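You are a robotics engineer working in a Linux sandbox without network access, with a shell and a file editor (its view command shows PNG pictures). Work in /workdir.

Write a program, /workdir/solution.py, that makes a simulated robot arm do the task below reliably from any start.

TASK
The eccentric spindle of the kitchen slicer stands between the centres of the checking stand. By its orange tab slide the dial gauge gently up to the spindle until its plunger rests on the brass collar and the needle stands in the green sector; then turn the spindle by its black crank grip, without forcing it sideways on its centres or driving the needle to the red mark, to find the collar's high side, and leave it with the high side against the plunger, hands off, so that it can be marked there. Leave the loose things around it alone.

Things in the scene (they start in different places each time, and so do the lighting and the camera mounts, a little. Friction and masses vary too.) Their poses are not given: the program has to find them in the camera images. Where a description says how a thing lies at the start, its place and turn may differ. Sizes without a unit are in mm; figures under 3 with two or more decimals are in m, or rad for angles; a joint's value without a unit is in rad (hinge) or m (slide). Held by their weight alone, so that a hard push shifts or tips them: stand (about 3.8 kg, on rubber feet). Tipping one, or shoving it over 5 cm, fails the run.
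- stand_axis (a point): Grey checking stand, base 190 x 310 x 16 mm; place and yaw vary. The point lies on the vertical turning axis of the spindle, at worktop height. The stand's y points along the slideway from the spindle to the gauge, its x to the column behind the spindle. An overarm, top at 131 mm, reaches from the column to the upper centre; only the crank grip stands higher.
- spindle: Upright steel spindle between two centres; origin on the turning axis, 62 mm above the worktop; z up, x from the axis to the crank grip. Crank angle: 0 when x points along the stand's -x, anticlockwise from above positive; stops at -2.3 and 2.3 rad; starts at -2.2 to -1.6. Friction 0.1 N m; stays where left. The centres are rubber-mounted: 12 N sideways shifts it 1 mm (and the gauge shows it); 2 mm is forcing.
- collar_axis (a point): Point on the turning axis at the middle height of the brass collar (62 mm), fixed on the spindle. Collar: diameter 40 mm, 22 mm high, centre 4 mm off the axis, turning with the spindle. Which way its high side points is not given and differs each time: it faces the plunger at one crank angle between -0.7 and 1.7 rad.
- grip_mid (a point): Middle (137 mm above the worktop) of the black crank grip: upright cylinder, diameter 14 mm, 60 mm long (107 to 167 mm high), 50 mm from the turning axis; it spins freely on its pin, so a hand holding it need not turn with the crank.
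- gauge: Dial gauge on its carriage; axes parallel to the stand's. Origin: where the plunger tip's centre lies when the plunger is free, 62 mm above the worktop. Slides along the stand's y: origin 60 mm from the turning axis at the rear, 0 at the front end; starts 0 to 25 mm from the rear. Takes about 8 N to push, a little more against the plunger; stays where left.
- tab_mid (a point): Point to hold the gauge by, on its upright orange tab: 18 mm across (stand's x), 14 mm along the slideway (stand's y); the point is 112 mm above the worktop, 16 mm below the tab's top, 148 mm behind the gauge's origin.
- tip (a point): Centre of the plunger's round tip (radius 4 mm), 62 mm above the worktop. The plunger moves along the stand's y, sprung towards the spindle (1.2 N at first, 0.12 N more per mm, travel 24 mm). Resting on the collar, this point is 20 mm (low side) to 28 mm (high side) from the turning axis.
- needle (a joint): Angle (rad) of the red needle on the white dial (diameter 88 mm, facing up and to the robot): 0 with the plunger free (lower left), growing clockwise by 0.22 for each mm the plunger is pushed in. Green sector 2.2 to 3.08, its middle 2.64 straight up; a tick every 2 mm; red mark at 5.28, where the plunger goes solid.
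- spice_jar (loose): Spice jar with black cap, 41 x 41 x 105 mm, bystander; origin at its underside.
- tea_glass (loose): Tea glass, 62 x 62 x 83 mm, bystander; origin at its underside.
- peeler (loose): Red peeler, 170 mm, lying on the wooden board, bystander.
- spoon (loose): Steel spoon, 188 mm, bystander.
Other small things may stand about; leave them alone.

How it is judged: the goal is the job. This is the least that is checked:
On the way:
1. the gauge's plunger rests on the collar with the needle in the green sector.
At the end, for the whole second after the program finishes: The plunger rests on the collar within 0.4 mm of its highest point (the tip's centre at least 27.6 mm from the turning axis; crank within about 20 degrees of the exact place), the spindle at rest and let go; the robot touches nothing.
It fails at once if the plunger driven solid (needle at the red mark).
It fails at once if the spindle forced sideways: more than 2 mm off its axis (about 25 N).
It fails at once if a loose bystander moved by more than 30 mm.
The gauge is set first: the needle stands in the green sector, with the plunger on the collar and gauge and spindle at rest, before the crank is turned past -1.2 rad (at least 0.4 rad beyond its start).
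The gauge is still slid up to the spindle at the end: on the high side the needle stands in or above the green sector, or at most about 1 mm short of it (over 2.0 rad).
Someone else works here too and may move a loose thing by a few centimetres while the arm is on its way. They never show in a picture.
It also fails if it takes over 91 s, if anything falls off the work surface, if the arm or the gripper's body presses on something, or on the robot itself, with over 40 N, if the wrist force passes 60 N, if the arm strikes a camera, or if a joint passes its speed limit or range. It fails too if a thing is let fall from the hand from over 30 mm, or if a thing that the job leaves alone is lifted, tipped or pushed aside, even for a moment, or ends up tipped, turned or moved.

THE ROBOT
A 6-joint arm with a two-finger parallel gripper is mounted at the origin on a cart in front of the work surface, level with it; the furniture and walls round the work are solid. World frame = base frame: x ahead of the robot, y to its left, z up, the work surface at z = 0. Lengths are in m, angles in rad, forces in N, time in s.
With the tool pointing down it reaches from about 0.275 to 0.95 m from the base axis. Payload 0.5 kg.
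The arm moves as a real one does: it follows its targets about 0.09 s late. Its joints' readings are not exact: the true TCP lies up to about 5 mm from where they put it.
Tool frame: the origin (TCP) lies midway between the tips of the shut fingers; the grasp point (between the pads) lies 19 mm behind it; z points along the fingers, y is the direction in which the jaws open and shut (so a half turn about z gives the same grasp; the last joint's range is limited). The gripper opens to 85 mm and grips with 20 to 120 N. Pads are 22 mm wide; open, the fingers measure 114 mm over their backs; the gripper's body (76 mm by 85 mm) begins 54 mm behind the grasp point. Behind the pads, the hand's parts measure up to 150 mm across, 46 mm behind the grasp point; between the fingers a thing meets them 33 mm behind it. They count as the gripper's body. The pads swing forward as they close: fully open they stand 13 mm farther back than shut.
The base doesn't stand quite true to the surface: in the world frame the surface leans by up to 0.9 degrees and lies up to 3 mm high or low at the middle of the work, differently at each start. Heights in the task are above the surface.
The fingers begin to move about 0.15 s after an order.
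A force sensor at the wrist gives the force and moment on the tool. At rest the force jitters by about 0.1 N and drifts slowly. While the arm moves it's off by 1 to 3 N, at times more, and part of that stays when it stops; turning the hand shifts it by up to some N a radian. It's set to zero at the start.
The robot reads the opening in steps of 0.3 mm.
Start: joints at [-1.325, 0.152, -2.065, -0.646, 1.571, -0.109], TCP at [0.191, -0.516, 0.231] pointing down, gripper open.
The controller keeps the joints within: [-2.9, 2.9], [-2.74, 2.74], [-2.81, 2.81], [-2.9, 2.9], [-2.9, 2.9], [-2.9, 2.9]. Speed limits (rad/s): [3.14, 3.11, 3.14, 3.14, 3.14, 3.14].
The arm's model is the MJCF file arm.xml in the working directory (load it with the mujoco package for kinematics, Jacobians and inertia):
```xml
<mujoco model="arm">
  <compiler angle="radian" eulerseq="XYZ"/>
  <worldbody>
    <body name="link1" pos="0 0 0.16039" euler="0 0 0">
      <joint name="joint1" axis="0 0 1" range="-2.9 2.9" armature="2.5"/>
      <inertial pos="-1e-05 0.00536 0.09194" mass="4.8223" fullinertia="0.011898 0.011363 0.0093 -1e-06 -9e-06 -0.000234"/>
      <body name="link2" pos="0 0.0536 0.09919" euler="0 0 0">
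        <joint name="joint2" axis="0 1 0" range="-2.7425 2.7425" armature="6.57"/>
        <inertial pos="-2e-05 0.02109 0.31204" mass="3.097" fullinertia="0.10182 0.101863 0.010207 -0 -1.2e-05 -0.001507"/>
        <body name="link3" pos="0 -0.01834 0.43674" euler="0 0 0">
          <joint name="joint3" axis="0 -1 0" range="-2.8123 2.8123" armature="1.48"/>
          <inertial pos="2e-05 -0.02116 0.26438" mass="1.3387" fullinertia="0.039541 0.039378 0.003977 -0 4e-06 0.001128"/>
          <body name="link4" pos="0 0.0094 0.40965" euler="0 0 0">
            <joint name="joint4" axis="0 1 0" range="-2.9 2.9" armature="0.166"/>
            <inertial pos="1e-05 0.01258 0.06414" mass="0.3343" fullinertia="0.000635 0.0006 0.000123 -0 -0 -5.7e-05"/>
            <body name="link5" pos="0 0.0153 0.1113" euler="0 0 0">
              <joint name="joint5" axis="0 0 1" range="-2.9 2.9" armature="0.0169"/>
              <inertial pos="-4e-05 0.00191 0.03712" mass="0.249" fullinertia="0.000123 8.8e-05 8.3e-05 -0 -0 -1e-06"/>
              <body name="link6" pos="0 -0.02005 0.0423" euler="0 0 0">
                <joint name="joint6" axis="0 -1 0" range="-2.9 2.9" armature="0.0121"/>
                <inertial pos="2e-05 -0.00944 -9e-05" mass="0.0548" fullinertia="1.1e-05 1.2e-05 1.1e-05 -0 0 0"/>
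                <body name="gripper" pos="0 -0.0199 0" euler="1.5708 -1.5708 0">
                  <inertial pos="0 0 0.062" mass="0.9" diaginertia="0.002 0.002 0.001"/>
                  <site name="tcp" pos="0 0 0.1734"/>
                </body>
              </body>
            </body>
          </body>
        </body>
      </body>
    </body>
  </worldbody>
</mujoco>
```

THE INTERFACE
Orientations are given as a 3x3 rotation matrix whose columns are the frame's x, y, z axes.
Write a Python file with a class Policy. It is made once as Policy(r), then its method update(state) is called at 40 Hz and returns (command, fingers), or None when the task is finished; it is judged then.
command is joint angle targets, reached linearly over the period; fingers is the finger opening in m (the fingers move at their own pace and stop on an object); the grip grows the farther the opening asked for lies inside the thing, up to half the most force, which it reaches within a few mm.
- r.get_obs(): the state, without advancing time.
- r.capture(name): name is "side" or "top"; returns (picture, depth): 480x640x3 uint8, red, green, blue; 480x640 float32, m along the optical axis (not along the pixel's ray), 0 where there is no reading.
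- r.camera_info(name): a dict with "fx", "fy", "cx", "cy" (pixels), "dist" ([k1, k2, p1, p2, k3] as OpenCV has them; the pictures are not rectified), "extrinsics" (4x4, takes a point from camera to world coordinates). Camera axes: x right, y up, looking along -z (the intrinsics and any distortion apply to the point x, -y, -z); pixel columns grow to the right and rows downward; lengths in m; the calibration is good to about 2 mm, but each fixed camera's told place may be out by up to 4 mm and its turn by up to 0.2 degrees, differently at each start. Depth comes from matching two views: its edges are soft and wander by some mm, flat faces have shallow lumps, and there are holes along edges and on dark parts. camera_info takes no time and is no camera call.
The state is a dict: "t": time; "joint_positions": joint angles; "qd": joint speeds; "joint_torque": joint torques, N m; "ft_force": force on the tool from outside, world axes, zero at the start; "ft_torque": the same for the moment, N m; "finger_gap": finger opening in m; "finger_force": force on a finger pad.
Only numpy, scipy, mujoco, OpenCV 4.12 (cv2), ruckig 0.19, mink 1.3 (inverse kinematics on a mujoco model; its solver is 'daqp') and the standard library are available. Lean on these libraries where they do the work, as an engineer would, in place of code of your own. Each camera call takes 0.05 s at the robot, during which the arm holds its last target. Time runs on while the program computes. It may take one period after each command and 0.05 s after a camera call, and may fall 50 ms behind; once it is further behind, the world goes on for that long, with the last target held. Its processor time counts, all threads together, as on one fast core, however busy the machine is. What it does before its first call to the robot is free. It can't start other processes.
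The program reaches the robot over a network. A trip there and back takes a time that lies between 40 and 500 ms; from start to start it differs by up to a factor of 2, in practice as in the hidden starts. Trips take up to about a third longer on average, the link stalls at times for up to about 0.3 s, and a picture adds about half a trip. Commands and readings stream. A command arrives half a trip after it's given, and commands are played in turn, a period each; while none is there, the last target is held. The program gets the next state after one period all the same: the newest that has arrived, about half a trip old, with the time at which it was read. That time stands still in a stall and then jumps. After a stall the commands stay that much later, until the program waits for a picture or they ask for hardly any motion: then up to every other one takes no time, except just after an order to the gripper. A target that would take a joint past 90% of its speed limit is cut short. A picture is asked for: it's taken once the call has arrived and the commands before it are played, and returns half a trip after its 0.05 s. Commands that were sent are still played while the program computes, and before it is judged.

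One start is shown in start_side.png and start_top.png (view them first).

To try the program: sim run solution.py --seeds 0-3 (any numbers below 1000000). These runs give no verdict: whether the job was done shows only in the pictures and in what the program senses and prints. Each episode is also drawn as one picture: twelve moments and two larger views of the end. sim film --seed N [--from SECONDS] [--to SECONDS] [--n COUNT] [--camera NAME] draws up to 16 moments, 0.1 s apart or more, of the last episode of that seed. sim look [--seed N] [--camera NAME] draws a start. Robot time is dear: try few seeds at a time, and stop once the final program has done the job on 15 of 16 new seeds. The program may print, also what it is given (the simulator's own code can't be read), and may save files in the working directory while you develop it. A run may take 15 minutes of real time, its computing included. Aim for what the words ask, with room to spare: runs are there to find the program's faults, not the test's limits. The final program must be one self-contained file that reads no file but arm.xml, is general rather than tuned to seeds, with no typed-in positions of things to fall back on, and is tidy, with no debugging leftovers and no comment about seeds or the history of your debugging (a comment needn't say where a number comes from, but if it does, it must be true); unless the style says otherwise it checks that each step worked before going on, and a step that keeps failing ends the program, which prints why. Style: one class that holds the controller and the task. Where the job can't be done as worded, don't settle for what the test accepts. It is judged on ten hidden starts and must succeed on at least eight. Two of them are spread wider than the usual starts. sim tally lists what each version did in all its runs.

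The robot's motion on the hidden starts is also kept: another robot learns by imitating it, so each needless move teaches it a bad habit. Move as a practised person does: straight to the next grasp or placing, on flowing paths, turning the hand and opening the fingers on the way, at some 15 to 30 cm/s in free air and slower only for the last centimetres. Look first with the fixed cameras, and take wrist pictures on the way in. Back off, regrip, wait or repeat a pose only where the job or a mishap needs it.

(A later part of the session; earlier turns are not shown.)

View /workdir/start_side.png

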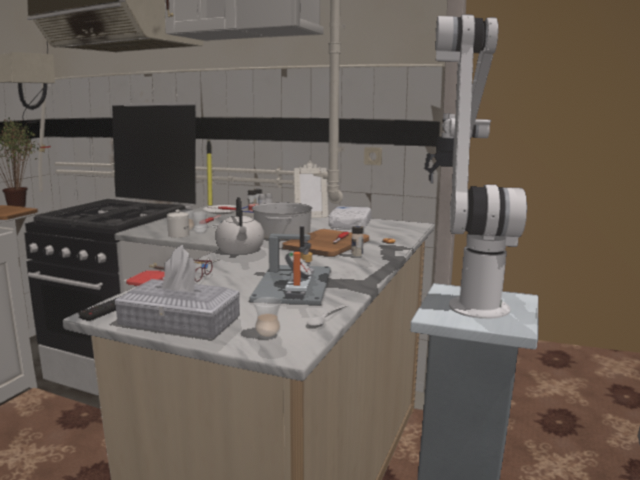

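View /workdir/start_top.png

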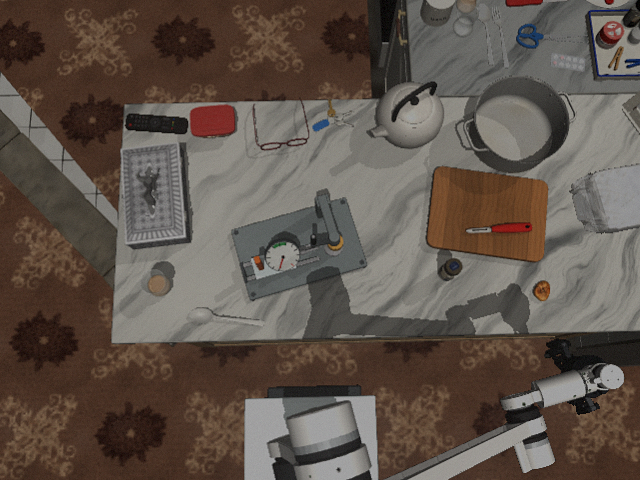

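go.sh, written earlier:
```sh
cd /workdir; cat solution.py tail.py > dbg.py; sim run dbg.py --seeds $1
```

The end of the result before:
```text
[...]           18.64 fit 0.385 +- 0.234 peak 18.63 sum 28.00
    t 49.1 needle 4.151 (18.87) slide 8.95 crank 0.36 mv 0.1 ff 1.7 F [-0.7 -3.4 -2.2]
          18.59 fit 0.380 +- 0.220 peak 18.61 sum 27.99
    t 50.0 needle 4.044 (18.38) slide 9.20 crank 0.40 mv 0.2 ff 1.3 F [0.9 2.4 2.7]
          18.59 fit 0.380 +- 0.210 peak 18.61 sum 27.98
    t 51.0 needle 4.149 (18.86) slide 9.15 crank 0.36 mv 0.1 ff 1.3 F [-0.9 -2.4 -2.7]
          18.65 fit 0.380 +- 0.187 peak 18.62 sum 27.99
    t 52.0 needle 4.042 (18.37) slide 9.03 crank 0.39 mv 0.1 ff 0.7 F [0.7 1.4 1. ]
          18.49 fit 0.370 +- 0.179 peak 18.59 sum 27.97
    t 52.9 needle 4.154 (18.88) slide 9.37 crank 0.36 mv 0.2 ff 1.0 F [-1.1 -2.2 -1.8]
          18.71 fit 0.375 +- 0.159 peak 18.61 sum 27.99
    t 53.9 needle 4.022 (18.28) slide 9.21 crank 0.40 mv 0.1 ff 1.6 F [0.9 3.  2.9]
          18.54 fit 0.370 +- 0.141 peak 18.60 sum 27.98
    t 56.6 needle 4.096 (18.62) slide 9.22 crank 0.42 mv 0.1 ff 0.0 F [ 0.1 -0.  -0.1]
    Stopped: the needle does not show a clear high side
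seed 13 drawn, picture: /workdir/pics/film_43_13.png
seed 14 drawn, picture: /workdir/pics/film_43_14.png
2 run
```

```bash
cd /workdir && cat -n solution.py | sed -n 1,360p
```

```bash
cd /workdir && cat -n solution.py | sed -n 360,800p; cat inj.py tail.py go.sh sweep.py
```

```text
     1	"""Set the dial gauge against the spindle, then turn the collar's high side to the plunger.
     2	
     3	The top camera finds the stand, follows it if someone moves it, and reads the needle. Nothing
     4	on the stand is clamped, since a firm grip would wedge the arm against the slideway or the
     5	centres: the tab is pushed with the side of the fingertips, and the crank grip is carried round
     6	between almost shut fingers, where it rolls freely on one pad. The high side follows from
     7	fitting the eccentric's lift curve to the needle readings.
     8	
     9	Unless said otherwise, points are in the stand's frame (origin on the turning axis at worktop
    10	height) and units are m, rad, N and s.
    11	"""
    12	import cv2
    13	import mink
    14	import mujoco
    15	import numpy as np
    16	import ruckig
    17	from scipy.interpolate import BSpline
    18	from scipy.ndimage import gaussian_filter1d, map_coordinates
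    19	from scipy.optimize import minimize
    20	from scipy.spatial.transform import Rotation
    21	
    22	DT = 0.025
    23	X, Y, UP = np.eye(3)
    24	
    25	# Stand
    26	BASE_MID = np.array([0.025, 0.085])
    27	BASE_HALF = np.array([0.095, 0.155])
    28	BASE_TOP = 0.016
    29	SCREWS = np.array([0.083, 0.143]) * [[1, 1], [1, -1], [-1, 1], [-1, -1]]    # from BASE_MID
    30	TRACK_STEP, TRACK_RANGE = 0.002, 0.060
    31	
    32	# Gauge; "slide" is the distance of its origin from the turning axis
    33	TAB_BEHIND = 0.148
    34	TAB_REACH = 0.018                                   # half the tab's thickness and half a pad
    35	SPRING_FORCE, SPRING_RATE = 1.2, 120.0              # of the plunger
    36	LEAST_SLIDE = 0.006                                 # any nearer, the high side nears the red mark
    37	HUB = np.array([-0.0029, 0.088, 0.083])             # with the slide at zero
    38	DIAL_UP = (X + UP) / np.sqrt(2)
    39	DIAL_RIGHT = -Y
    40	PIVOT = 0.0008 * DIAL_UP                            # the hub stands proud of the needle
    41	NEEDLE_UP = 2.64                                    # the middle of the green sector
    42	NEEDLE_GAIN = 220.0                                 # per m of plunger travel
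    43	GREEN, WELL_IN_GREEN = (2.23, 3.05), (2.36, 2.95)
    44	
    45	# Spindle
    46	CRANK_RADIUS = 0.050
    47	GRIP_WIDTH, GRIP_TOP = 0.014, 0.167
    48	ECCENTRICITY = 0.004
    49	TIP_CIRCLE = 0.024                                  # collar radius plus tip radius
    50	CENTRE_STIFFNESS = 12000.0
    51	HIGH_SIDES = np.arange(-0.85, 1.85, 0.005)          # crank angles tried in the fit
    52	UNTURNED = -1.5                                     # the crank starts below this angle
    53	FIRST_LOOK = -0.55                                  # first stop, near the earliest high side
    54	
    55	# Arm and hand
    56	CAP_BEHIND, CAP_RADIUS = 0.253, 0.0204              # white cap on the wrist, from the TCP
    57	CAP_INWARD = 0.0011                                 # the camera puts it this much nearer the base
    58	TAB_HOLD, OVER_TAB = 0.110, 0.148                   # heights of the TCP
    59	GRIP_HOLD, OVER_GRIP = 0.143, 0.200
    60	ALONG_SLIDE = -np.pi / 2                            # heading with the jaws across the slideway
    61	WIDE, OPEN, SHUT = 0.080, 0.036, 0.004
    62	ARM_GIVE = 0.002                                    # the least the arm yields to the gauge's friction
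    63	GRIP_PLAY = 0.002
    64	
    65	
    66	class Policy:
    67	    def __init__(self, r):
    68	        self.r = r
    69	        cv2.setNumThreads(1)
    70	        model = mujoco.MjModel.from_xml_path("arm.xml")
    71	        self.arm = mink.Configuration(model)        # as commanded
    72	        self.sensed = mink.Configuration(model)
    73	        self.reach = mink.FrameTask("tcp", "site", position_cost=1.0, orientation_cost=0.3)
    74	        self.limits = [mink.ConfigurationLimit(model)]
    75	        self.shift = np.zeros(3)    # where the joints put a point, less where the camera does
    76	        self.cranking = False       # the crank grip is between the fingers
    77	        self.readings = []          # (crank angle, plunger travel) since the gauge was set
    78	        self.steps = self.task()
    79	
    80	    def update(self, state):
    81	        self.sense(state)
    82	        try:
    83	            return next(self.steps, None)
    84	        except RuntimeError as failure:
    85	            print("Stopped:", failure)
    86	            return None
    87	
    88	    def sense(self, state):
    89	        """Take in a state; a grip between the fingers is dragged along by whichever pad meets it."""
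    90	        self.state = state
    91	        self.sensed.update(state["joint_positions"])
    92	        self.grip_force = np.zeros(3)
    93	        if self.cranking:
    94	            jaws = self.tcp(self.sensed)[1][:, 1] @ self.axes
    95	            out = self.outward(self.crank)
    96	            off_middle = (out * CRANK_RADIUS - self.place(self.sensed)) @ jaws
    97	            excess = off_middle - np.clip(off_middle, -GRIP_PLAY / 2, GRIP_PLAY / 2)
    98	            self.crank -= excess / (CRANK_RADIUS * np.cross(UP, out) @ jaws)
    99	            # Only one pad bears on the grip; the sensor gives the mean of the two.
   100	            self.grip_force = -np.sign(off_middle) * jaws * 2 * state["finger_force"]
   101	
   102	    # ------------------------------------------------------------------ the task
   103	
   104	    def task(self):
   105	        self.arm.update(self.state["joint_positions"])
   106	        self.fingers = self.state["finger_gap"]
   107	        self.survey()
   108	        self.flip = self.choose_flip()
   109	        yield from self.go_to_tab()
   110	        for tries_left in range(4, -1, -1):
   111	            at_crank = False
   112	            try:
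   113	                if not self.readings:
   114	                    yield from self.set_gauge()
   115	                at_crank = True
   116	                yield from self.set_spindle()
   117	                return
   118	            except RuntimeError as mishap:
   119	                self.cranking = False
   120	                yield from self.back_off_crank() if at_crank else self.back_off_tab()
   121	                if not tries_left:
   122	                    raise
   123	                print("Trying again:", mishap)
   124	                if at_crank and not self.readings:
   125	                    yield from self.go_to_tab()
   126	
   127	    def survey(self):
   128	        """Find the worktop, the stand, the gauge's place on it and the crank angle."""
   129	        self.set_up_camera()
   130	        for _ in range(3):
   131	            self.look()
   132	            if self.find_stand() and self.find_gauge(0.028, 0.067) and self.find_crank(-2.35, UNTURNED):
   133	                self.remember_stand()
   134	                return
   135	        raise RuntimeError("the stand, its gauge or its crank was not found")
   136	
   137	    def go_to_tab(self):
   138	        """Cross the worktop, well clear of the arm's base and above the crank, to behind the tab."""
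   139	        over = self.behind_tab(0.006, OVER_TAB)
   140	        middle = (self.tcp(self.arm)[0] + self.to_world(over + 0.1 * UP)) / 2
   141	        middle[:2] *= max(1.0, 0.42 / np.linalg.norm(middle[:2]))
   142	        via = [(middle - self.origin) @ self.axes, over + 0.08 * UP, over]
   143	        yield from self.move(via, 0.30, 0.5, 20.0, self.hand_axes(ALONG_SLIDE), SHUT)
   144	
   145	    def set_gauge(self):
   146	        """From above the tab: come down behind it and push until the needle is in the green."""
   147	        yield from self.wait(0.15)
   148	        self.look()
   149	        self.track_stand()
   150	        self.measure_shift()
   151	        if self.slide is None and not self.find_gauge(-0.002, 0.062):
   152	            raise RuntimeError("the dial is not in view")
   153	        push, touching = self.push_needed(), False
   154	        for _ in range(7):
   155	            if push is None:
   156	                return
   157	            if push < 0:
   158	                yield from self.draw_back(0.004 - push)
   159	                raise RuntimeError("the gauge had gone too far")
   160	            if not touching:
   161	                over, behind = self.behind_tab(0.006, OVER_TAB), self.behind_tab(0.006, TAB_HOLD)
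   162	                via = [over, over, behind, behind, self.behind_tab(0.002, TAB_HOLD)]
   163	                yield from self.move(via, 0.15, 0.5, 15.0, self.hand_axes(ALONG_SLIDE))
   164	            expected, self.slide = self.slide - push, None
   165	            yield from self.push_tab(-Y, push if touching else push + 0.002 + ARM_GIVE)
   166	            touching = True
   167	            self.check_stand(0.007)
   168	            if not self.find_gauge(expected - 0.005, expected + 0.009):
   169	                raise RuntimeError("the gauge has not followed the hand")
   170	            push = self.push_needed()
   171	        raise RuntimeError("the needle does not come to the green sector")
   172	
   173	    def push_needed(self):
   174	        """How much farther the gauge must go, or None if the needle stands in the green."""
   175	        needle = self.find_needle() if self.slide < TIP_CIRCLE + ECCENTRICITY else None
   176	        if needle is None or needle < 0.2:
   177	            # The plunger is free, or the hand hides the dial's left side. Allow for the collar's
   178	            # mean radius at first; from there on feel forward in short steps.
   179	            push = max(self.slide - TIP_CIRCLE + NEEDLE_UP / NEEDLE_GAIN, 0.003)
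   180	        elif not WELL_IN_GREEN[0] < needle < WELL_IN_GREEN[1]:
   181	            push = (NEEDLE_UP - needle) / NEEDLE_GAIN
   182	        else:
   183	            self.note_setting(needle)
   184	            return None
   185	        return min(push, self.slide - LEAST_SLIDE)
   186	
   187	    def note_setting(self, needle):
   188	        self.set_slide = self.slide
   189	        self.readings = [(self.crank, needle / NEEDLE_GAIN)]
   190	
   191	    def push_tab(self, direction, distance):
   192	        """Push gently along the slideway, sinking a little so that friction cannot lift the stand."""
   193	        end = self.place(self.arm) + (direction - 0.08 * UP) * distance
   194	        yield from self.move([end], 0.04, 0.12, 28.0)
   195	        yield from self.wait(0.25)
   196	
   197	    def draw_back(self, distance):
   198	        """Reach over the tab and push it away from the spindle."""
   199	        front = -2 * TAB_REACH - 0.003
   200	        via = [self.behind_tab(gap, height) for gap, height in
   201	               ((0.006, TAB_HOLD), (0.006, OVER_TAB), (0.006, OVER_TAB),
   202	                (front, OVER_TAB), (front, OVER_TAB), (front, TAB_HOLD + 0.002))]
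   203	        yield from self.move(via, 0.1, 0.4, 28.0)
   204	        yield from self.push_tab(Y, distance + 0.003 + ARM_GIVE)
   205	        yield from self.move([self.place(self.arm) - 0.006 * Y], 0.05, 0.4, 28.0)
   206	
   207	    def back_off_tab(self):
   208	        """Rise off the tab and stand back far enough for the camera to see the dial."""
   209	        here = self.place(self.arm)
   210	        clear = np.array([here[0], here[1], OVER_TAB + 0.005])
   211	        back = np.array([0.0, min(here[1] + 0.03, BASE_MID[1] + BASE_HALF[1]), clear[2]])
   212	        yield from self.move([clear, clear, back], 0.15, 0.45, 55.0, self.hand_axes(ALONG_SLIDE))
   213	        self.slide = None
   214	
   215	    def set_spindle(self):
   216	        """Take the crank, turn the high side to the plunger, let go and check."""
   217	        yield from self.take_crank()
   218	        goal = FIRST_LOOK if self.crank < FIRST_LOOK - 0.3 else self.fit_high_side()[0]
   219	        for _ in range(6):
   220	            yield from self.turn_crank(goal)
   221	            yield from self.wait(0.2)
   222	            if self.state["finger_gap"] > GRIP_WIDTH + 2 * GRIP_PLAY:
   223	                raise RuntimeError("the fingers have not closed round the grip")
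   224	            self.read_gauge()
   225	            goal, spread, _ = self.fit_high_side()
   226	            if abs(goal - self.crank) < 0.10 and spread < 0.09:
   227	                break
   228	        else:
   229	            raise RuntimeError("the needle does not show a clear high side")
   230	
   231	        self.cranking = False
   232	        yield from self.set_fingers(OPEN, GRIP_WIDTH + 0.005)
   233	        yield from self.move([self.place(self.arm) + (OVER_GRIP - GRIP_HOLD) * UP], 0.2, 0.5, 15.0)
   234	        travel = self.read_gauge()
   235	        high, _, peak = self.fit_high_side()
   236	        if abs(high - self.crank) > 0.18 or peak - travel > 0.0004:
   237	            raise RuntimeError("the high side has not stayed at the plunger")
   238	        print(f"Done: needle at {travel * NEEDLE_GAIN:.2f} rad, crank at {self.crank:.2f} rad, "
   239	              f"high side at {high:.2f} rad")
   240	
   241	    def take_crank(self):
   242	        """Bring the open fingers round the grip and close them all but for a little play."""
   243	        hold, axes = self.crank_pose(self.crank)
   244	        here = self.place(self.arm)
   245	        if here[1] > TAB_BEHIND - 0.02:     # off the tab, up, over the dial and in from the side
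   246	            free = here + 0.012 * Y
   247	            clear = np.array([free[0], free[1], OVER_TAB])
   248	            via = [free, (free + clear) / 2, clear, hold + 0.05 * Y + 0.005 * UP, hold]
   249	        else:
   250	            over = hold + (OVER_GRIP - GRIP_HOLD) * UP
   251	            via = [over, over, hold]
   252	        # Wide open, the fingers clear the grip even if the stand is moved meanwhile.
   253	        yield from self.move(via, 0.2, 0.45, 28.0, axes, WIDE)
   254	        self.look()
   255	        moved = self.track_stand()
   256	        if self.crank < UNTURNED:
   257	            self.confirm_gauge()
   258	        if moved > 0.003:
   259	            yield from self.move([hold], 0.1, 0.45, 15.0, self.crank_pose(self.crank)[1])
   260	        self.hand_angle = self.crank
   261	        yield from self.set_fingers(GRIP_WIDTH + GRIP_PLAY, OPEN)
   262	        self.cranking = True
   263	
   264	    def confirm_gauge(self):
   265	        """If the dial is in view, check that the needle is still in the green with the hand off."""
   266	        needle = self.find_needle() if self.find_gauge(-0.002, 0.030) else None
   267	        if needle is None:
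   268	            return
   269	        if not GREEN[0] < needle < GREEN[1]:
   270	            self.readings = []
   271	            raise RuntimeError("the needle has left the green sector")
   272	        self.note_setting(needle)
   273	
   274	    def back_off_crank(self):
   275	        """Let go, clear the camera's view and start the search afresh from the crank as it lies."""
   276	        self.fingers += 0.008
   277	        yield from self.wait(0.3)
   278	        here = self.place(self.arm)
   279	        clear = np.array([here[0], here[1], OVER_GRIP])
   280	        via = [clear, clear, clear, OVER_GRIP * UP - 0.16 * Y]
   281	        yield from self.move(via, 0.2, 0.45, 55.0, self.hand_axes(ALONG_SLIDE))
   282	        yield from self.wait(0.1)
   283	        self.look()
   284	        self.track_stand()
   285	        if not self.find_crank(-2.35, 2.35):
   286	            raise RuntimeError("the crank grip is not in view")
   287	        del self.readings[1:]
   288	        if self.crank > FIRST_LOOK - 0.3:
   289	            self.read_gauge()
   290	
   291	    def read_gauge(self):
   292	        """Note the plunger's travel at the present crank angle, as it would be with the hand off."""
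   293	        for _ in range(3):
   294	            self.check_stand()
   295	            self.find_gauge(self.set_slide - 0.002, self.set_slide + 0.002)
   296	            needle = self.find_needle()
   297	            if needle is not None:
   298	                break
   299	        else:
   300	            raise RuntimeError("the needle cannot be read")
   301	        travel = needle / NEEDLE_GAIN - self.grip_force @ Y / CENTRE_STIFFNESS
   302	        self.readings.append((self.crank, travel))
   303	        return travel
   304	
   305	    def fit_high_side(self):
   306	        """Crank angle of the high side, its standard deviation, and the plunger's travel there."""
   307	        angle, travel = np.array(self.readings).T
   308	        give = (SPRING_FORCE + SPRING_RATE * travel) / CENTRE_STIFFNESS
   309	        off = angle - HIGH_SIDES[:, None]
   310	        tip = ECCENTRICITY * np.cos(off) + np.sqrt(TIP_CIRCLE**2 - (ECCENTRICITY * np.sin(off))**2)
   311	        # Each reading gives the gauge's slide, as the camera does; all of them must agree.
   312	        slides = np.c_[tip - give - travel, np.full(len(tip), self.set_slide)]
   313	        noise = np.hypot(0.00012, 0.03 * ECCENTRICITY * np.sin(off))
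   314	        weight = np.c_[noise, np.full(len(tip), 0.0007)] ** -2
   315	        slide = np.average(slides, axis=1, weights=weight)
   316	        misfit = (weight * (slides - slide[:, None]) ** 2).sum(axis=1)
   317	        best = misfit.argmin()
   318	        if misfit[best] > 50:
   319	            raise RuntimeError("the needle does not follow the crank")
   320	        odds = np.exp((misfit[best] - misfit) / 2)
   321	        spread = np.sqrt(np.average((HIGH_SIDES - HIGH_SIDES[best]) ** 2, weights=odds))
   322	        return HIGH_SIDES[best], spread, TIP_CIRCLE + ECCENTRICITY - give.max() - slide[best]
   323	
   324	    # ------------------------------------------------------------------ poses of the hand
   325	
   326	    def behind_tab(self, gap, height):
   327	        """Place of the shut fingertips with this gap to the tab's rear face."""
   328	        return (self.slide + TAB_BEHIND + TAB_REACH + gap) * Y + height * UP
   329	
   330	    @staticmethod
   331	    def outward(angle):
   332	        """Direction from the turning axis to the grip at a crank angle."""
   333	        return np.stack([-np.cos(angle), -np.sin(angle), np.zeros_like(angle)], axis=-1)
   334	
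   335	    def crank_heading(self, angle):
   336	        """The jaws start as on the tab, then follow the grip's path, trailing it a little."""
   337	        return np.logaddexp(6 * ALONG_SLIDE, 6 * (angle - 0.55)) / 6
   338	
   339	    def crank_pose(self, angle):
   340	        """Fingertip place and tool axes on the grip; leaning inwards keeps the dial in view."""
   341	        heading = self.crank_heading(angle)
   342	        lean = 0.38 - 0.24 * self.ease(angle / 1.4)
   343	        tips = self.outward(heading) * np.tan(lean) * (GRIP_TOP - GRIP_HOLD) / 2
   344	        return self.outward(angle) * CRANK_RADIUS + tips + GRIP_HOLD * UP, self.hand_axes(heading, lean)
   345	
   346	    def hand_axes(self, heading, lean=0.0):
   347	        """Tool axes in the world: jaws level and square to the heading, leaning against it."""
   348	        out = self.outward(heading)
   349	        y = self.flip * np.cross(UP, out)
   350	        z = np.sin(lean) * out - np.cos(lean) * UP
   351	        return self.axes @ np.c_[np.cross(y, z), y, z]
   352	
   353	    def choose_flip(self):
   354	        """Of the two ways round to hold the hand, the one that leaves the last joint most room."""
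   355	        q, present = self.arm.q, self.tcp(self.arm)[1][:, 1]
   356	        midway = self.axes @ np.cross(UP, self.outward(self.crank_heading(0.25)))
   357	        swing = np.arctan2(midway[1], midway[0]) - np.arctan2(present[1], present[0])
   358	        last_joint = q[5] - swing + np.arctan2(self.origin[1], self.origin[0]) - q[0]
   359	        return 1 if np.cos(last_joint) > 0 else -1
   360
```

```text
   360	
   361	    def to_arm(self, point):
   362	        return self.to_world(point) + self.shift
   363	
   364	    def place(self, configuration):
   365	        """Where the fingertips are in a configuration of the arm."""
   366	        return (self.tcp(configuration)[0] - self.shift - self.origin) @ self.axes
   367	
   368	    @staticmethod
   369	    def tcp(configuration):
   370	        pose = configuration.get_transform_frame_to_world("tcp", "site")
   371	        return pose.translation(), pose.rotation().as_matrix()
   372	
   373	    # ------------------------------------------------------------------ motion
   374	
   375	    @staticmethod
   376	    def ease(s):
   377	        s = np.clip(s, 0.0, 1.0)
   378	        return s * s * (3 - 2 * s)
   379	
   380	    def command(self):
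   381	        return self.arm.q, self.fingers
   382	
   383	    def wait(self, seconds):
   384	        for _ in range(round(seconds / DT)):
   385	            yield self.command()
   386	
   387	    def set_fingers(self, opening, passing):
   388	        """Order an opening and wait until the gap, on its way there, has passed a value."""
   389	        self.fingers = opening
   390	        for _ in range(round(2.0 / DT)):
   391	            if (self.state["finger_gap"] - passing) * (opening - passing) > 0:
   392	                return
   393	            yield self.command()
   394	        raise RuntimeError("the fingers are blocked")
   395	
   396	    def solve(self, position, axes):
   397	        goal = mink.SE3.from_rotation_and_translation(mink.SO3.from_matrix(axes), position)
   398	        self.reach.set_target(goal)
   399	        for _ in range(2):
   400	            rate = mink.solve_ik(self.arm, [self.reach], DT, "daqp", 1e-8, limits=self.limits)
   401	            self.arm.integrate_inplace(rate, DT)
   402	        if np.linalg.norm(self.tcp(self.arm)[0] - position) > 0.002:
   403	            raise RuntimeError("the stand is out of the arm's reach")
   404	
   405	    def follow(self, pose, length, speed, acceleration, max_force):
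   406	        """Run along pose(0..1) from rest to rest, giving up if the hand meets too much force."""
   407	        length = max(length, 1e-4)
   408	        job = ruckig.InputParameter(1)
   409	        job.target_position = [length]
   410	        job.max_velocity, job.max_acceleration = [speed], [acceleration]
   411	        job.max_jerk = [6 * acceleration]
   412	        profile = ruckig.Trajectory(1)
   413	        ruckig.Ruckig(1).calculate(job, profile)
   414	        for t in np.linspace(0, profile.duration, int(profile.duration / DT) + 2)[1:]:
   415	            force = np.linalg.norm(self.state["ft_force"])
   416	            if force > max_force:
   417	                raise RuntimeError(f"the hand meets {force:.0f} N")
   418	            self.solve(*pose(profile.at_time(t)[0][0] / length))
   419	            yield self.command()
   420	
   421	    def move(self, via, speed, acceleration, max_force, axes=None, fingers=None):
   422	        """Move the fingertips on a curve guided by the points; turn and set the fingers on the way."""
   423	        points = np.array([self.place(self.arm), *via])
   424	        degree = min(3, len(via))
   425	        knots = np.r_[[0] * degree, np.linspace(0, 1, len(points) - degree + 1), [1] * degree]
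   426	        curve = BSpline(knots, points, degree)
   427	        u = np.linspace(0, 1, 400)
   428	        run = np.r_[0, np.linalg.norm(np.diff(curve(u), axis=0), axis=1).cumsum()]
   429	        first = self.tcp(self.arm)[1]
   430	        turn = Rotation.from_matrix((first if axes is None else axes) @ first.T).as_rotvec()
   431	
   432	        def pose(s):
   433	            if fingers is not None and s > 0.04:
   434	                self.fingers = fingers
   435	            turned = Rotation.from_rotvec(turn * self.ease((s - 0.1) / 0.85)).as_matrix()
   436	            return self.to_arm(curve(np.interp(s * run[-1], run, u))), turned @ first
   437	
   438	        # A large turn on a short path sets the pace.
   439	        length = max(run[-1], 0.16 * np.linalg.norm(turn))
   440	        yield from self.follow(pose, length, speed, acceleration, max_force)
   441	
   442	    def turn_crank(self, goal):
   443	        """Carry the grip round to a crank angle; the hand goes on by the play in its fingers."""
   444	        play = GRIP_PLAY / 2 / CRANK_RADIUS / np.cos(goal - self.crank_heading(goal))
   445	        first, last = self.hand_angle, goal + np.sign(goal - self.crank) * play
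   446	        stray = self.place(self.arm) - self.crank_pose(first)[0]
   447	
   448	        def pose(s):
   449	            point, axes = self.crank_pose(first + s * (last - first))
   450	            return self.to_arm(point + (1 - s) * stray), axes
   451	
   452	        yield from self.follow(pose, abs(last - first), 1.4, 2.5, 14.0)
   453	        self.hand_angle = last
   454	
   455	    # ------------------------------------------------------------------ camera
   456	
   457	    def set_up_camera(self):
   458	        info = self.r.camera_info("top")
   459	        self.matrix = np.array([[info["fx"], 0, info["cx"]], [0, info["fy"], info["cy"]], [0, 0, 1]])
   460	        self.distortion = np.asarray(info["dist"], float)
   461	        extrinsics = np.asarray(info["extrinsics"])
   462	        self.camera_axes, self.camera_place = extrinsics[:3, :3] * [1, -1, -1], extrinsics[:3, 3]
   463	
   464	    def look(self):
   465	        picture, self.depth = self.r.capture("top")
   466	        self.picture = picture.astype(np.float32)
   467	        self.grey = self.picture.mean(axis=2)
   468	        self.sense(self.r.get_obs())
   469	
   470	    def pixels(self, world):
   471	        local = (world - self.camera_place) @ self.camera_axes
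   472	        x, y = local[..., 0] / local[..., 2], local[..., 1] / local[..., 2]
   473	        k1, k2, p1, p2, k3 = self.distortion
   474	        r2 = x * x + y * y
   475	        radial = 1 + r2 * (k1 + r2 * (k2 + r2 * k3))
   476	        u = x * radial + 2 * p1 * x * y + p2 * (r2 + 2 * x * x)
   477	        v = y * radial + 2 * p2 * x * y + p1 * (r2 + 2 * y * y)
   478	        (fx, _, cx), (_, fy, cy) = self.matrix[:2]
   479	        return (u * fx + cx).astype(np.float32), (v * fy + cy).astype(np.float32)
   480	
   481	    def sample(self, image, world):
   482	        """The image's values at a two-dimensional array of world points."""
   483	        return cv2.remap(image, *self.pixels(world), cv2.INTER_CUBIC, borderMode=cv2.BORDER_REPLICATE)
   484	
   485	    def seen_points(self, world):
   486	        """The world points that the depth picture shows in line with the given ones."""
   487	        depth = cv2.remap(self.depth, *self.pixels(world), cv2.INTER_NEAREST)
   488	        rays = world - self.camera_place
   489	        scale = np.where(depth > 0, depth, np.nan) / (rays @ self.camera_axes[:, 2])
   490	        return self.camera_place + rays * scale[..., None]
   491	
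   492	    def to_world(self, points):
   493	        return self.origin + points @ self.axes.T
   494	
   495	    @staticmethod
   496	    def patch(middle, first, second, half_first, half_second, step):
   497	        """Grid of points round a middle point, along two directions."""
   498	        a, b = (np.arange(-round(h / step), round(h / step) + 1) * step
   499	                for h in (half_first, half_second))
   500	        return middle + a[:, None, None] * np.asarray(first) + b[None, :, None] * np.asarray(second)
   501	
   502	    @staticmethod
   503	    def dark_spots(image, radius, blur):
   504	        """How much darker each pixel is than even the darker part of a ring round it."""
   505	        level = np.log(np.maximum(cv2.GaussianBlur(image, (0, 0), blur), 0) + 5)
   506	        padded = np.pad(level, radius, mode="edge")
   507	        rows, columns = level.shape
   508	        turns = np.arange(12) * np.pi / 6
   509	        steps = np.rint(radius * (1 + np.c_[np.cos(turns), np.sin(turns)])).astype(int)
   510	        ring = np.stack([padded[i:i + rows, j:j + columns] for i, j in steps], axis=-1)
   511	        return np.sort(ring, axis=-1)[..., :4].mean(axis=-1) - level
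   512	
   513	    # ------------------------------------------------------------------ finding things
   514	
   515	    def place_stand(self, xy, yaw):
   516	        normal = np.r_[-self.worktop[:2], 1.0]
   517	        normal /= np.linalg.norm(normal)
   518	        y = np.cross(normal, [np.cos(yaw), np.sin(yaw), 0.0])
   519	        y /= np.linalg.norm(y)
   520	        self.axes = np.c_[np.cross(y, normal), y, normal]
   521	        self.origin = np.r_[xy, self.worktop @ np.r_[xy, 1.0]]
   522	        self.yaw = yaw
   523	
   524	    def find_stand(self):
   525	        """Fit the worktop, match the stand's relief to the depth, refine on its four screws."""
   526	        cell = 0.006
   527	        grid = self.patch([0.6, 0.0, BASE_TOP], X, Y, 0.42, 0.66, cell)
   528	        seen = self.seen_points(grid)
   529	        flat = seen[np.abs(seen[..., 2]) < 0.03]
   530	        flat = flat[np.linalg.norm(flat[:, :2], axis=1) < 0.85]
   531	        if len(flat) < 1000:
   532	            return False
   533	        terms = np.c_[flat[:, :2], np.ones(len(flat))]
   534	        self.worktop = np.array([0.0, 0.0, np.median(flat[:, 2])])
   535	        for band in (0.012, 0.008, 0.005, 0.004, 0.004):
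   536	            near = np.abs(flat[:, 2] - terms @ self.worktop) < band
   537	            self.worktop = np.linalg.lstsq(terms[near], flat[near, 2], rcond=None)[0]
   538	        height = seen[..., 2] - seen[..., :2] @ self.worktop[:2] - self.worktop[2]
   539	        raised = np.nan_to_num(np.clip(height / BASE_TOP, 0, 1), nan=0.5).astype(np.float32)
   540	        tall = np.nan_to_num(np.clip(height / 0.03 - 1, 0, 1), nan=0.5).astype(np.float32)
   541	
   542	        window = self.patch(0.0, [1, 0], [0, 1], 0.21, 0.21, cell)
   543	        best = -np.inf
   544	        for yaw in np.radians(np.arange(-60, 61, 4)):
   545	            local = window @ np.array([[np.cos(yaw), -np.sin(yaw)], [np.sin(yaw), np.cos(yaw)]])
   546	            beyond = (np.abs(local) - BASE_HALF).max(axis=-1)
   547	            x, y = np.moveaxis(local + BASE_MID, -1, 0)
   548	            base, rim = beyond < 0, (beyond > 0) & (beyond < 0.025)
   549	            dial = np.hypot(x - 0.015, y - 0.14) < 0.03
   550	            parts = dial | ((x > 0.02) & (x < 0.1) & (np.abs(y) < 0.012))   # and the overarm
   551	            score = sum(cv2.filter2D(image, -1, (yes / yes.sum() - no / no.sum()).astype(np.float32))
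   552	                        for image, yes, no in ((raised, base, rim), (0.5 * tall, parts, base & ~parts)))
   553	            if score.max() > best:
   554	                best = score.max()
   555	                middle, rough_yaw = grid[np.unravel_index(score.argmax(), score.shape)], yaw
   556	        self.place_stand(middle[:2], rough_yaw)
   557	
   558	        top = self.patch([0, 0, BASE_TOP + 0.001], X, Y, 0.125, 0.185, 0.001)
   559	        spots = self.dark_spots(self.sample(self.grey, self.to_world(top)), 9, 2.0)
   560	        screws = SCREWS @ [1000, 1000j]
   561	        fit = np.zeros(3)   # mm along x, mm along y, mm of turn at the screws
   562	        for offsets in (np.arange(-16, 17, 2.0), np.arange(-2, 2.1, 0.2)):
   563	            tries = fit + np.stack(np.meshgrid(offsets, offsets, offsets), axis=-1).reshape(-1, 3)
   564	            at = screws * np.exp(1j * tries[:, 2:] / abs(screws[0])) + tries[:, :1] + 1j * tries[:, 1:2]
   565	            darkness = map_coordinates(spots, [at.real + 125, at.imag + 185], order=1)
   566	            chosen = darkness.sum(axis=1).argmax()
   567	            fit = tries[chosen]
   568	        yaw = rough_yaw + fit[2] / abs(screws[0])
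   569	        self.place_stand(self.to_world(np.r_[fit[:2] / 1000, 0.0])[:2], yaw)
   570	        self.place_stand(self.to_world(np.r_[-BASE_MID, 0.0])[:2], yaw)
   571	        return best > 0.6 and np.sort(darkness[chosen])[1] > 0.12
   572	
   573	    def base_edges(self, margin):
   574	        """The picture's fine contrast in the plane of the base's top, and the points it covers."""
   575	        grid = self.patch(np.r_[BASE_MID, BASE_TOP], X, Y, *(BASE_HALF + margin), TRACK_STEP)
   576	        world = self.to_world(grid)
   577	        level = np.log(np.maximum(self.sample(self.grey, world), 0) + 5)
   578	        contrast = cv2.GaussianBlur(level, (0, 0), 0.9) - cv2.GaussianBlur(level, (0, 0), 2.5)
   579	        covered = (self.seen_points(world) - self.origin) @ self.axes[:, 2] > 0.045
   580	        return np.tanh(contrast / 0.08) * ~covered, grid
   581	
   582	    def remember_stand(self):
   583	        """Keep the look of the base's outline and screws, to follow the stand by."""
   584	        edges, grid = self.base_edges(0.036)
   585	        local = grid[..., :2] - BASE_MID
   586	        outline = np.abs((np.abs(local) - BASE_HALF).max(axis=-1)) < 0.007
   587	        screws = np.linalg.norm(local[:, :, None] - SCREWS, axis=-1).min(axis=-1) < 0.011
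   588	        x, y = grid[..., 0], grid[..., 1]
   589	        overarm, gauge = (np.abs(y) < 0.035) & (x > 0), (np.abs(x) < 0.045) & (y > 0)
   590	        self.pattern = edges * ((outline | screws) & ~overarm & ~gauge)
   591	        self.pattern /= np.square(self.pattern).sum()
   592	
   593	    def track_stand(self):
   594	        """Move the stand's frame to where the stand is now; return how far it has gone."""
   595	        edges, _ = self.base_edges(0.036 + TRACK_RANGE)
   596	        middle = (np.array(self.pattern.shape) - 1) / 2
   597	        best = -np.inf
   598	        for degrees in np.arange(-12, 12.1, 1.5):
   599	            rotation = cv2.getRotationMatrix2D(middle[::-1], degrees, 1)
   600	            turned = cv2.warpAffine(self.pattern, rotation, self.pattern.shape[::-1])
   601	            score = cv2.matchTemplate(edges, turned, cv2.TM_CCORR)
   602	            if score.max() > best:
   603	                best = score.max()
   604	                rough = np.r_[np.unravel_index(score.argmax(), score.shape) + middle, degrees]
   605	        cells = np.argwhere(self.pattern != 0)
   606	        spokes, weights = (cells - middle) @ [1, 1j], self.pattern[tuple(cells.T)]
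   607	
   608	        def mismatch(fit):
   609	            at = fit[0] + 1j * fit[1] + spokes * np.exp(1j * np.radians(fit[2]))
   610	            return -weights @ map_coordinates(edges, [at.real, at.imag], order=3, prefilter=False)
   611	
   612	        options = {"initial_simplex": rough + 0.5 * np.eye(4, 3), "xatol": 0.01}
   613	        fit = minimize(mismatch, rough, method="Nelder-Mead", options=options)
   614	        if -fit.fun < 0.15:
   615	            raise RuntimeError("the stand is not in view")
   616	        moved = (fit.x[:2] - (np.array(edges.shape) - 1) / 2) * TRACK_STEP
   617	        turn = np.radians(fit.x[2])
   618	        self.place_stand(self.to_world(np.r_[BASE_MID + moved, 0.0])[:2], self.yaw + turn)
   619	        self.place_stand(self.to_world(np.r_[-BASE_MID, 0.0])[:2], self.yaw)
   620	        return np.linalg.norm(moved) + abs(turn) * BASE_MID[1]
   621	
   622	    def check_stand(self, leeway=0.005):
   623	        """Take a picture and make sure that the stand is still where the hand took hold."""
   624	        self.look()
   625	        moved = self.track_stand()
   626	        if moved > leeway:
   627	            raise RuntimeError(f"the stand has moved by {1000 * moved:.0f} mm")
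   628	
   629	    def find_gauge(self, nearest, farthest):
   630	        """Find the dial's black hub along the slideway."""
   631	        step = 0.0005
   632	        middle = HUB + [0.0, (nearest + farthest) / 2, 0.0]
   633	        grid = self.patch(middle, DIAL_UP, DIAL_RIGHT, 0.016, (farthest - nearest) / 2 + 0.012, step)
   634	        red = self.sample(self.picture, self.to_world(grid))[..., 0]
   635	        spots = self.dark_spots(np.ascontiguousarray(red), 18, 2.0)
   636	        inner = spots[24:-24, 24:-24]
   637	        i, j = np.add(np.unravel_index(inner.argmax(), inner.shape), 24)
   638	        if spots[i, j] < 0.6:
   639	            return False
   640	        near = np.s_[i - 10:i + 11, j - 10:j + 11]
   641	        level = red[near] - red[near].min()
   642	        weight = np.maximum(0.5 * np.percentile(level, 60) - level, 0)
   643	        self.hub = (grid[near] * weight[..., None]).sum(axis=(0, 1)) / weight.sum()
   644	        self.slide = self.hub[1] - HUB[1]
   645	        return True
   646	
   647	    def find_crank(self, least, most):
   648	        """Find the angle at which the black grip, with its bright pin on top, fits the picture."""
   649	        angles = np.arange(least, most, 0.005)
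   650	        foot = self.outward(angles)[:, None] * CRANK_RADIUS
   651	        pin = self.sample(self.grey, self.to_world(foot + UP * GRIP_TOP))[:, 0]
   652	        shaft = foot + UP * np.linspace(0.112, 0.132, 5)[:, None]
   653	        shaft = self.sample(self.grey, self.to_world(shaft)).mean(axis=1)
   654	        contrast = gaussian_filter1d(pin - 2 * shaft, 5)
   655	        self.crank = angles[contrast.argmax()]
   656	        return pin[contrast.argmax()] > 2 * shaft[contrast.argmax()]
   657	
   658	    def measure_shift(self):
   659	        """Compare where the joints and the camera put the white cap on top of the wrist."""
   660	        position, axes = self.tcp(self.sensed)
   661	        radial = position * [1, 1, 0] / np.linalg.norm(position[:2])
   662	        expected = cap = position - axes[:, 2] * CAP_BEHIND - radial * CAP_INWARD
   663	        ring = self.outward(np.arange(48) * np.pi / 24)
   664	        for half, step in ((0.016, 0.001), (0.002, 0.0002)):
   665	            tries = self.patch(cap, X, Y, half, half, step).reshape(-1, 1, 3)
   666	            inside, outside = (self.sample(self.picture, tries + ring * (CAP_RADIUS + d))
   667	                               for d in (-0.0015, 0.0015))
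   668	            # The cap is brighter than the hand below it, but not always than the worktop.
   669	            jump = inside - outside
   670	            jump = np.abs(jump).mean(axis=2) * np.where(jump.mean(axis=2) > 0, 1.0, 0.5)
   671	            edge = np.sqrt(jump).mean(axis=1)
   672	            cap = tries[edge.argmax(), 0]
   673	        heights = self.seen_points(self.patch(cap, X, Y, 0.009, 0.009, 0.0015))[..., 2]
   674	        heights = heights[np.abs(heights - cap[2]) < 0.02]
   675	        if edge.max() < 3.0 or len(heights) < 30:
   676	            raise RuntimeError("the wrist is not seen where the joints put it")
   677	        ray = cap - self.camera_place
   678	        self.shift = expected - cap - ray * (np.median(heights) - cap[2]) / ray[2]
   679	
   680	    def find_needle(self):
   681	        """The needle's angle, or None if it is hidden."""
   682	        angles = np.arange(-0.4, 5.7, 0.01)
   683	        turn = angles[:, None, None] - NEEDLE_UP
   684	        rays = np.cos(turn) * DIAL_UP + np.sin(turn) * DIAL_RIGHT
   685	        radii = np.arange(0.010, 0.0285, 0.001)
   686	        colour = self.sample(self.picture, self.to_world(self.hub + PIVOT + rays * radii[:, None]))
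   687	        redness = (colour[..., 0] - colour[..., 1]) / (colour[..., 0] + 25)
   688	        redness -= np.median(redness)
   689	        profile = gaussian_filter1d(np.average(redness, axis=1, weights=radii), 2)
   690	        peak = profile.argmax()
   691	        if profile[peak] < 0.12:
   692	            return None
   693	        weight = np.maximum(profile - 0.3 * profile[peak], 0) * (np.abs(angles - angles[peak]) < 0.25)
   694	        return np.average(angles, weights=weight)

_B3 = Policy
class Policy(_B3):
    over=True; fail=True
    def push_needed(s):
        v=super().push_needed()
        if v is not None and s.over and s.slide<.02: s.over=False; v+=.003
        return v
    def fit_high_side(s):
        v=super().fit_high_side()
        if s.fail and len(s.readings)==3: s.fail=False; raise RuntimeError('injected')
        return v


import pickle as _pk, os
_Base = Policy
class Policy(_Base):
    def __init__(s, r):
        s.log=[]; s.pics=[]; s.n=int.from_bytes(os.urandom(2),'big'); super().__init__(r)
    def look(s):
        super().look()
        s.pics.append(dict(im=s.picture.astype('u1'),D=s.depth,st=s.state,q=s.arm.q,crank=getattr(s,'crank',None)))
    def track_stand(s):
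        v=super().track_stand(); s.mv=v; return v
    def measure_shift(s):
        super().measure_shift(); print('run',s.n,'t %.1f'%s.state['t'],s.origin.round(3),'yaw %.2f slide %.1f crank %.2f flip %d mv %.1f'%(s.yaw,(s.slide or 0)*1e3,s.crank,s.flip,s.mv*1e3),'shift',(s.shift*1e3).round(1))
    def find_needle(s):
        n=super().find_needle(); s.pics[-1].update(needle=n,hub=s.hub.copy(),axes=s.axes,origin=s.origin)
        print('t %.1f needle %.3f (%.2f) slide %.2f crank %.2f mv %.1f ff %.1f F'%(s.state['t'],n or -1,(n or -1)/.22,s.slide*1e3,s.crank,s.mv*1e3,s.state['finger_force']),(s.state['ft_force']@s.axes).round(1)); return n
    def fit_high_side(s):
        v=super().fit_high_side(); print('      %.2f fit %.3f +- %.3f peak %.2f sum %.2f'%(s.readings[-1][1]*1e3,v[0],v[1],v[2]*1e3,(v[2]+s.set_slide)*1e3)); return v
    def update(s,st):
        c=super().update(st)
        if c is None:
            _pk.dump(dict(log=s.log,pics=s.pics,info=s.r.camera_info('top'),**{k:getattr(s,k,None) for k in('axes','origin','shift','readings','slide')}),open('/workdir/data/r%03d.pkl'%s.n,'wb'))
        else: s.log.append((st,c))
        return c
cd /workdir; cat solution.py tail.py > dbg.py; sim run dbg.py --seeds $1

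_B2 = Policy
class Policy(_B2):
    def task(s):
        yield from super().task()
        end=s.crank; keep=list(s.readings); yield from s.take_crank()
        for a in (-.6,-.1,.4,.9,1.4,1.9):
            yield from s.turn_crank(a); yield from s.wait(.2); s.read_gauge()
        s.readings=s.readings[len(keep):]; print('SWEEP: left at',end); h,_,pk=s.fit_high_side()
        A=np.array(keep+s.readings); o=A[:,0]-h
        print('resid mm',((A[:,1]-(pk-.028+.004*np.cos(o)+np.sqrt(.024**2-(.004*np.sin(o))**2)))*1e3).round(2))
```

```bash
cd /workdir && python - <<'E'
s=open('solution.py').read()
s=s.replace("""            if abs(goal - self.crank) < 0.10 and spread < 0.09:
                break
""","""            if abs(goal - self.crank) < 0.10:
                if spread < 0.10:
                    break
                goal += FLANK if goal < 1.0 else -FLANK     # the top is too flat to tell by itself
""")
s=s.replace("""FIRST_LOOK = -0.55                                  # first stop, near the earliest high side
""","""FIRST_LOOK = -0.55                                  # first stop, near the earliest high side
FLANK = 0.7                                         # this far off the high side the lift is steep
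""")
open('solution.py','w').write(s)
E
cat > mc.py <<'E'
import numpy as np, solution as S
rng=np.random.default_rng(0)
def tip(o): return .004*np.cos(o)+np.sqrt(.024**2-(.004*np.sin(o))**2)
for sig,sl in((.00008,.0003),(.00015,.0006)):
  out=[]
  for k in range(2000):
    p=S.Policy.__new__(S.Policy); h=rng.uniform(-.7,1.7); c=rng.uniform(-2.2,-1.6)
    slide=tip(c-h)-.012; 
    rd=lambda a:(a,(tip(a+rng.normal()*.02-h)-slide-1.2/12000)/1.01+rng.normal()*sig)
    p.set_slide=slide+rng.normal()*sl; p.readings=[rd(c)]; goal=S.FIRST_LOOK; fl=0;ok=0
    try:
      for n in range(6):
        c=goal+rng.normal()*.02; p.readings.append(rd(c)); goal,sp,_=p.fit_high_side()
        if abs(goal-c)<.1:
            if sp<.1: ok=1;break
            goal+=.7 if goal<1 else -.7; fl=1
    except RuntimeError: pass
    out.append((h,n+1,abs(c-h),fl,ok))
  o=np.array(out); print('stops',np.bincount(o[:,1].astype(int)),'err',np.percentile(o[:,2],[50,95,99,100]).round(2),'flank',o[:,3].mean(),'ok',o[:,4].mean())
  for a in np.arange(-.7,1.6,.4):
    m=(o[:,0]>a)&(o[:,0]<a+.4); print(' %.1f stops %.2f flank %.2f err %.2f'%(a,o[m,1].mean(),o[m,3].mean(),o[m,2].max()))
E
python mc.py; cat solution.py tail.py inj.py > dbg.py; sed -i 's/_pk.dump(dict(log=s.log,pics=s.pics,/_pk.dump(dict(log=s.log,pics=s.pics[-3:],/' dbg.py; sim run dbg.py --seeds 14
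```

```text
stops [   0  187 1653  160] err [0.03 0.1  0.13 0.16] flank 0.0 ok 1.0
 -0.7 stops 1.44 flank 0.00 err 0.16
 -0.3 stops 2.13 flank 0.00 err 0.14
 0.1 stops 2.27 flank 0.00 err 0.16
 0.5 stops 2.06 flank 0.00 err 0.14
 0.9 stops 2.01 flank 0.00 err 0.13
 1.3 stops 2.00 flank 0.00 err 0.12
stops [   0  157 1426  391   25    1] err [0.05 0.13 0.17 0.29] flank 0.0055 ok 1.0
 -0.7 stops 1.56 flank 0.03 err 0.22
 -0.3 stops 2.40 flank 0.01 err 0.21
 0.1 stops 2.54 flank 0.00 err 0.29
 0.5 stops 2.30 flank 0.00 err 0.23
 0.9 stops 2.07 flank 0.00 err 0.17
 1.3 stops 2.00 flank 0.00 err 0.20
seed 14: ran (33.6 s, 0.12 s of it while the program computed)
  peaks (forces smoothed over 0.04 s; joint_speed as a share of its limit): {'wrist_N': 21.45, 'joint_speed': 0.58}
  printed:
    run 40711 t 3.8 [ 0.561 -0.109 -0.002] yaw 0.51 slide 41.4 crank -1.84 flip 1 mv 0.1 shift [-0.4 -2.5  0.8]
    t 6.4 needle 1.969 (8.95) slide 12.20 crank -1.84 mv 0.2 ff 5.1 F [-7.2 10.4  8.2]
    t 7.6 needle 3.131 (14.23) slide 6.84 crank -1.84 mv 0.0 ff 7.1 F [-8.5 14.5 12.3]
    Trying again: the gauge had gone too far
    run 40711 t 12.1 [ 0.561 -0.109 -0.002] yaw 0.51 slide 0.0 crank -1.84 flip 1 mv 0.2 shift [-0.  -1.9  0.9]
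    t 12.1 needle 1.847 (8.40) slide 12.99 crank -1.84 mv 0.2 ff 0.0 F [ 0.1 -0.1 -0.1]
    t 14.2 needle 2.601 (11.82) slide 9.56 crank -1.84 mv 0.1 ff 5.3 F [-4.2 11.2 10.2]
    t 15.9 needle 2.598 (11.81) slide 9.15 crank -1.84 mv 0.2 ff 0.0 F [ 0.1  0.3 -0.2]
    t 18.7 needle 3.678 (16.72) slide 9.20 crank -0.48 mv 0.2 ff 0.0 F [0.1 0.1 0.1]
          16.72 fit 0.465 +- 0.188 peak 18.61 sum 27.75
    t 20.8 needle 4.002 (18.19) slide 9.30 crank 0.46 mv 0.3 ff 1.0 F [0.5 2.3 1.9]
          18.36 fit 0.395 +- 0.048 peak 18.37 sum 27.52
    t 23.5 needle 4.056 (18.44) slide 9.40 crank 0.47 mv 0.0 ff 0.0 F [ 0.1  0.1 -0.2]
    Trying again: injected
          18.44 fit 0.410 +- 0.387 peak 18.45 sum 27.60
    t 27.3 needle 4.119 (18.72) slide 9.36 crank 0.38 mv 0.2 ff 1.8 F [-0.9 -3.6 -3.3]
          18.43 fit 0.410 +- 0.245 peak 18.44 sum 27.59
    t 29.0 needle 3.758 (17.08) slide 9.15 crank 1.16 mv 0.4 ff 0.2 F [-0.1  0.7  0.6]
          17.11 fit 0.390 +- 0.035 peak 18.42 sum 27.57
    t 30.8 needle 4.134 (18.79) slide 9.32 crank 0.38 mv 0.3 ff 2.0 F [-1.1 -4.1 -4.4]
          18.47 fit 0.390 +- 0.035 peak 18.43 sum 27.58
    t 32.2 needle 4.037 (18.35) slide 8.54 crank 0.38 mv 0.3 ff 0.0 F [-0.2  0.1 -0.1]
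          18.35 fit 0.390 +- 0.035 peak 18.42 sum 27.57
    Done: needle at 4.04 rad, crank at 0.38 rad, high side at 0.39 rad
seed 14 drawn, picture: /workdir/pics/film_44_14.png
1 run
```

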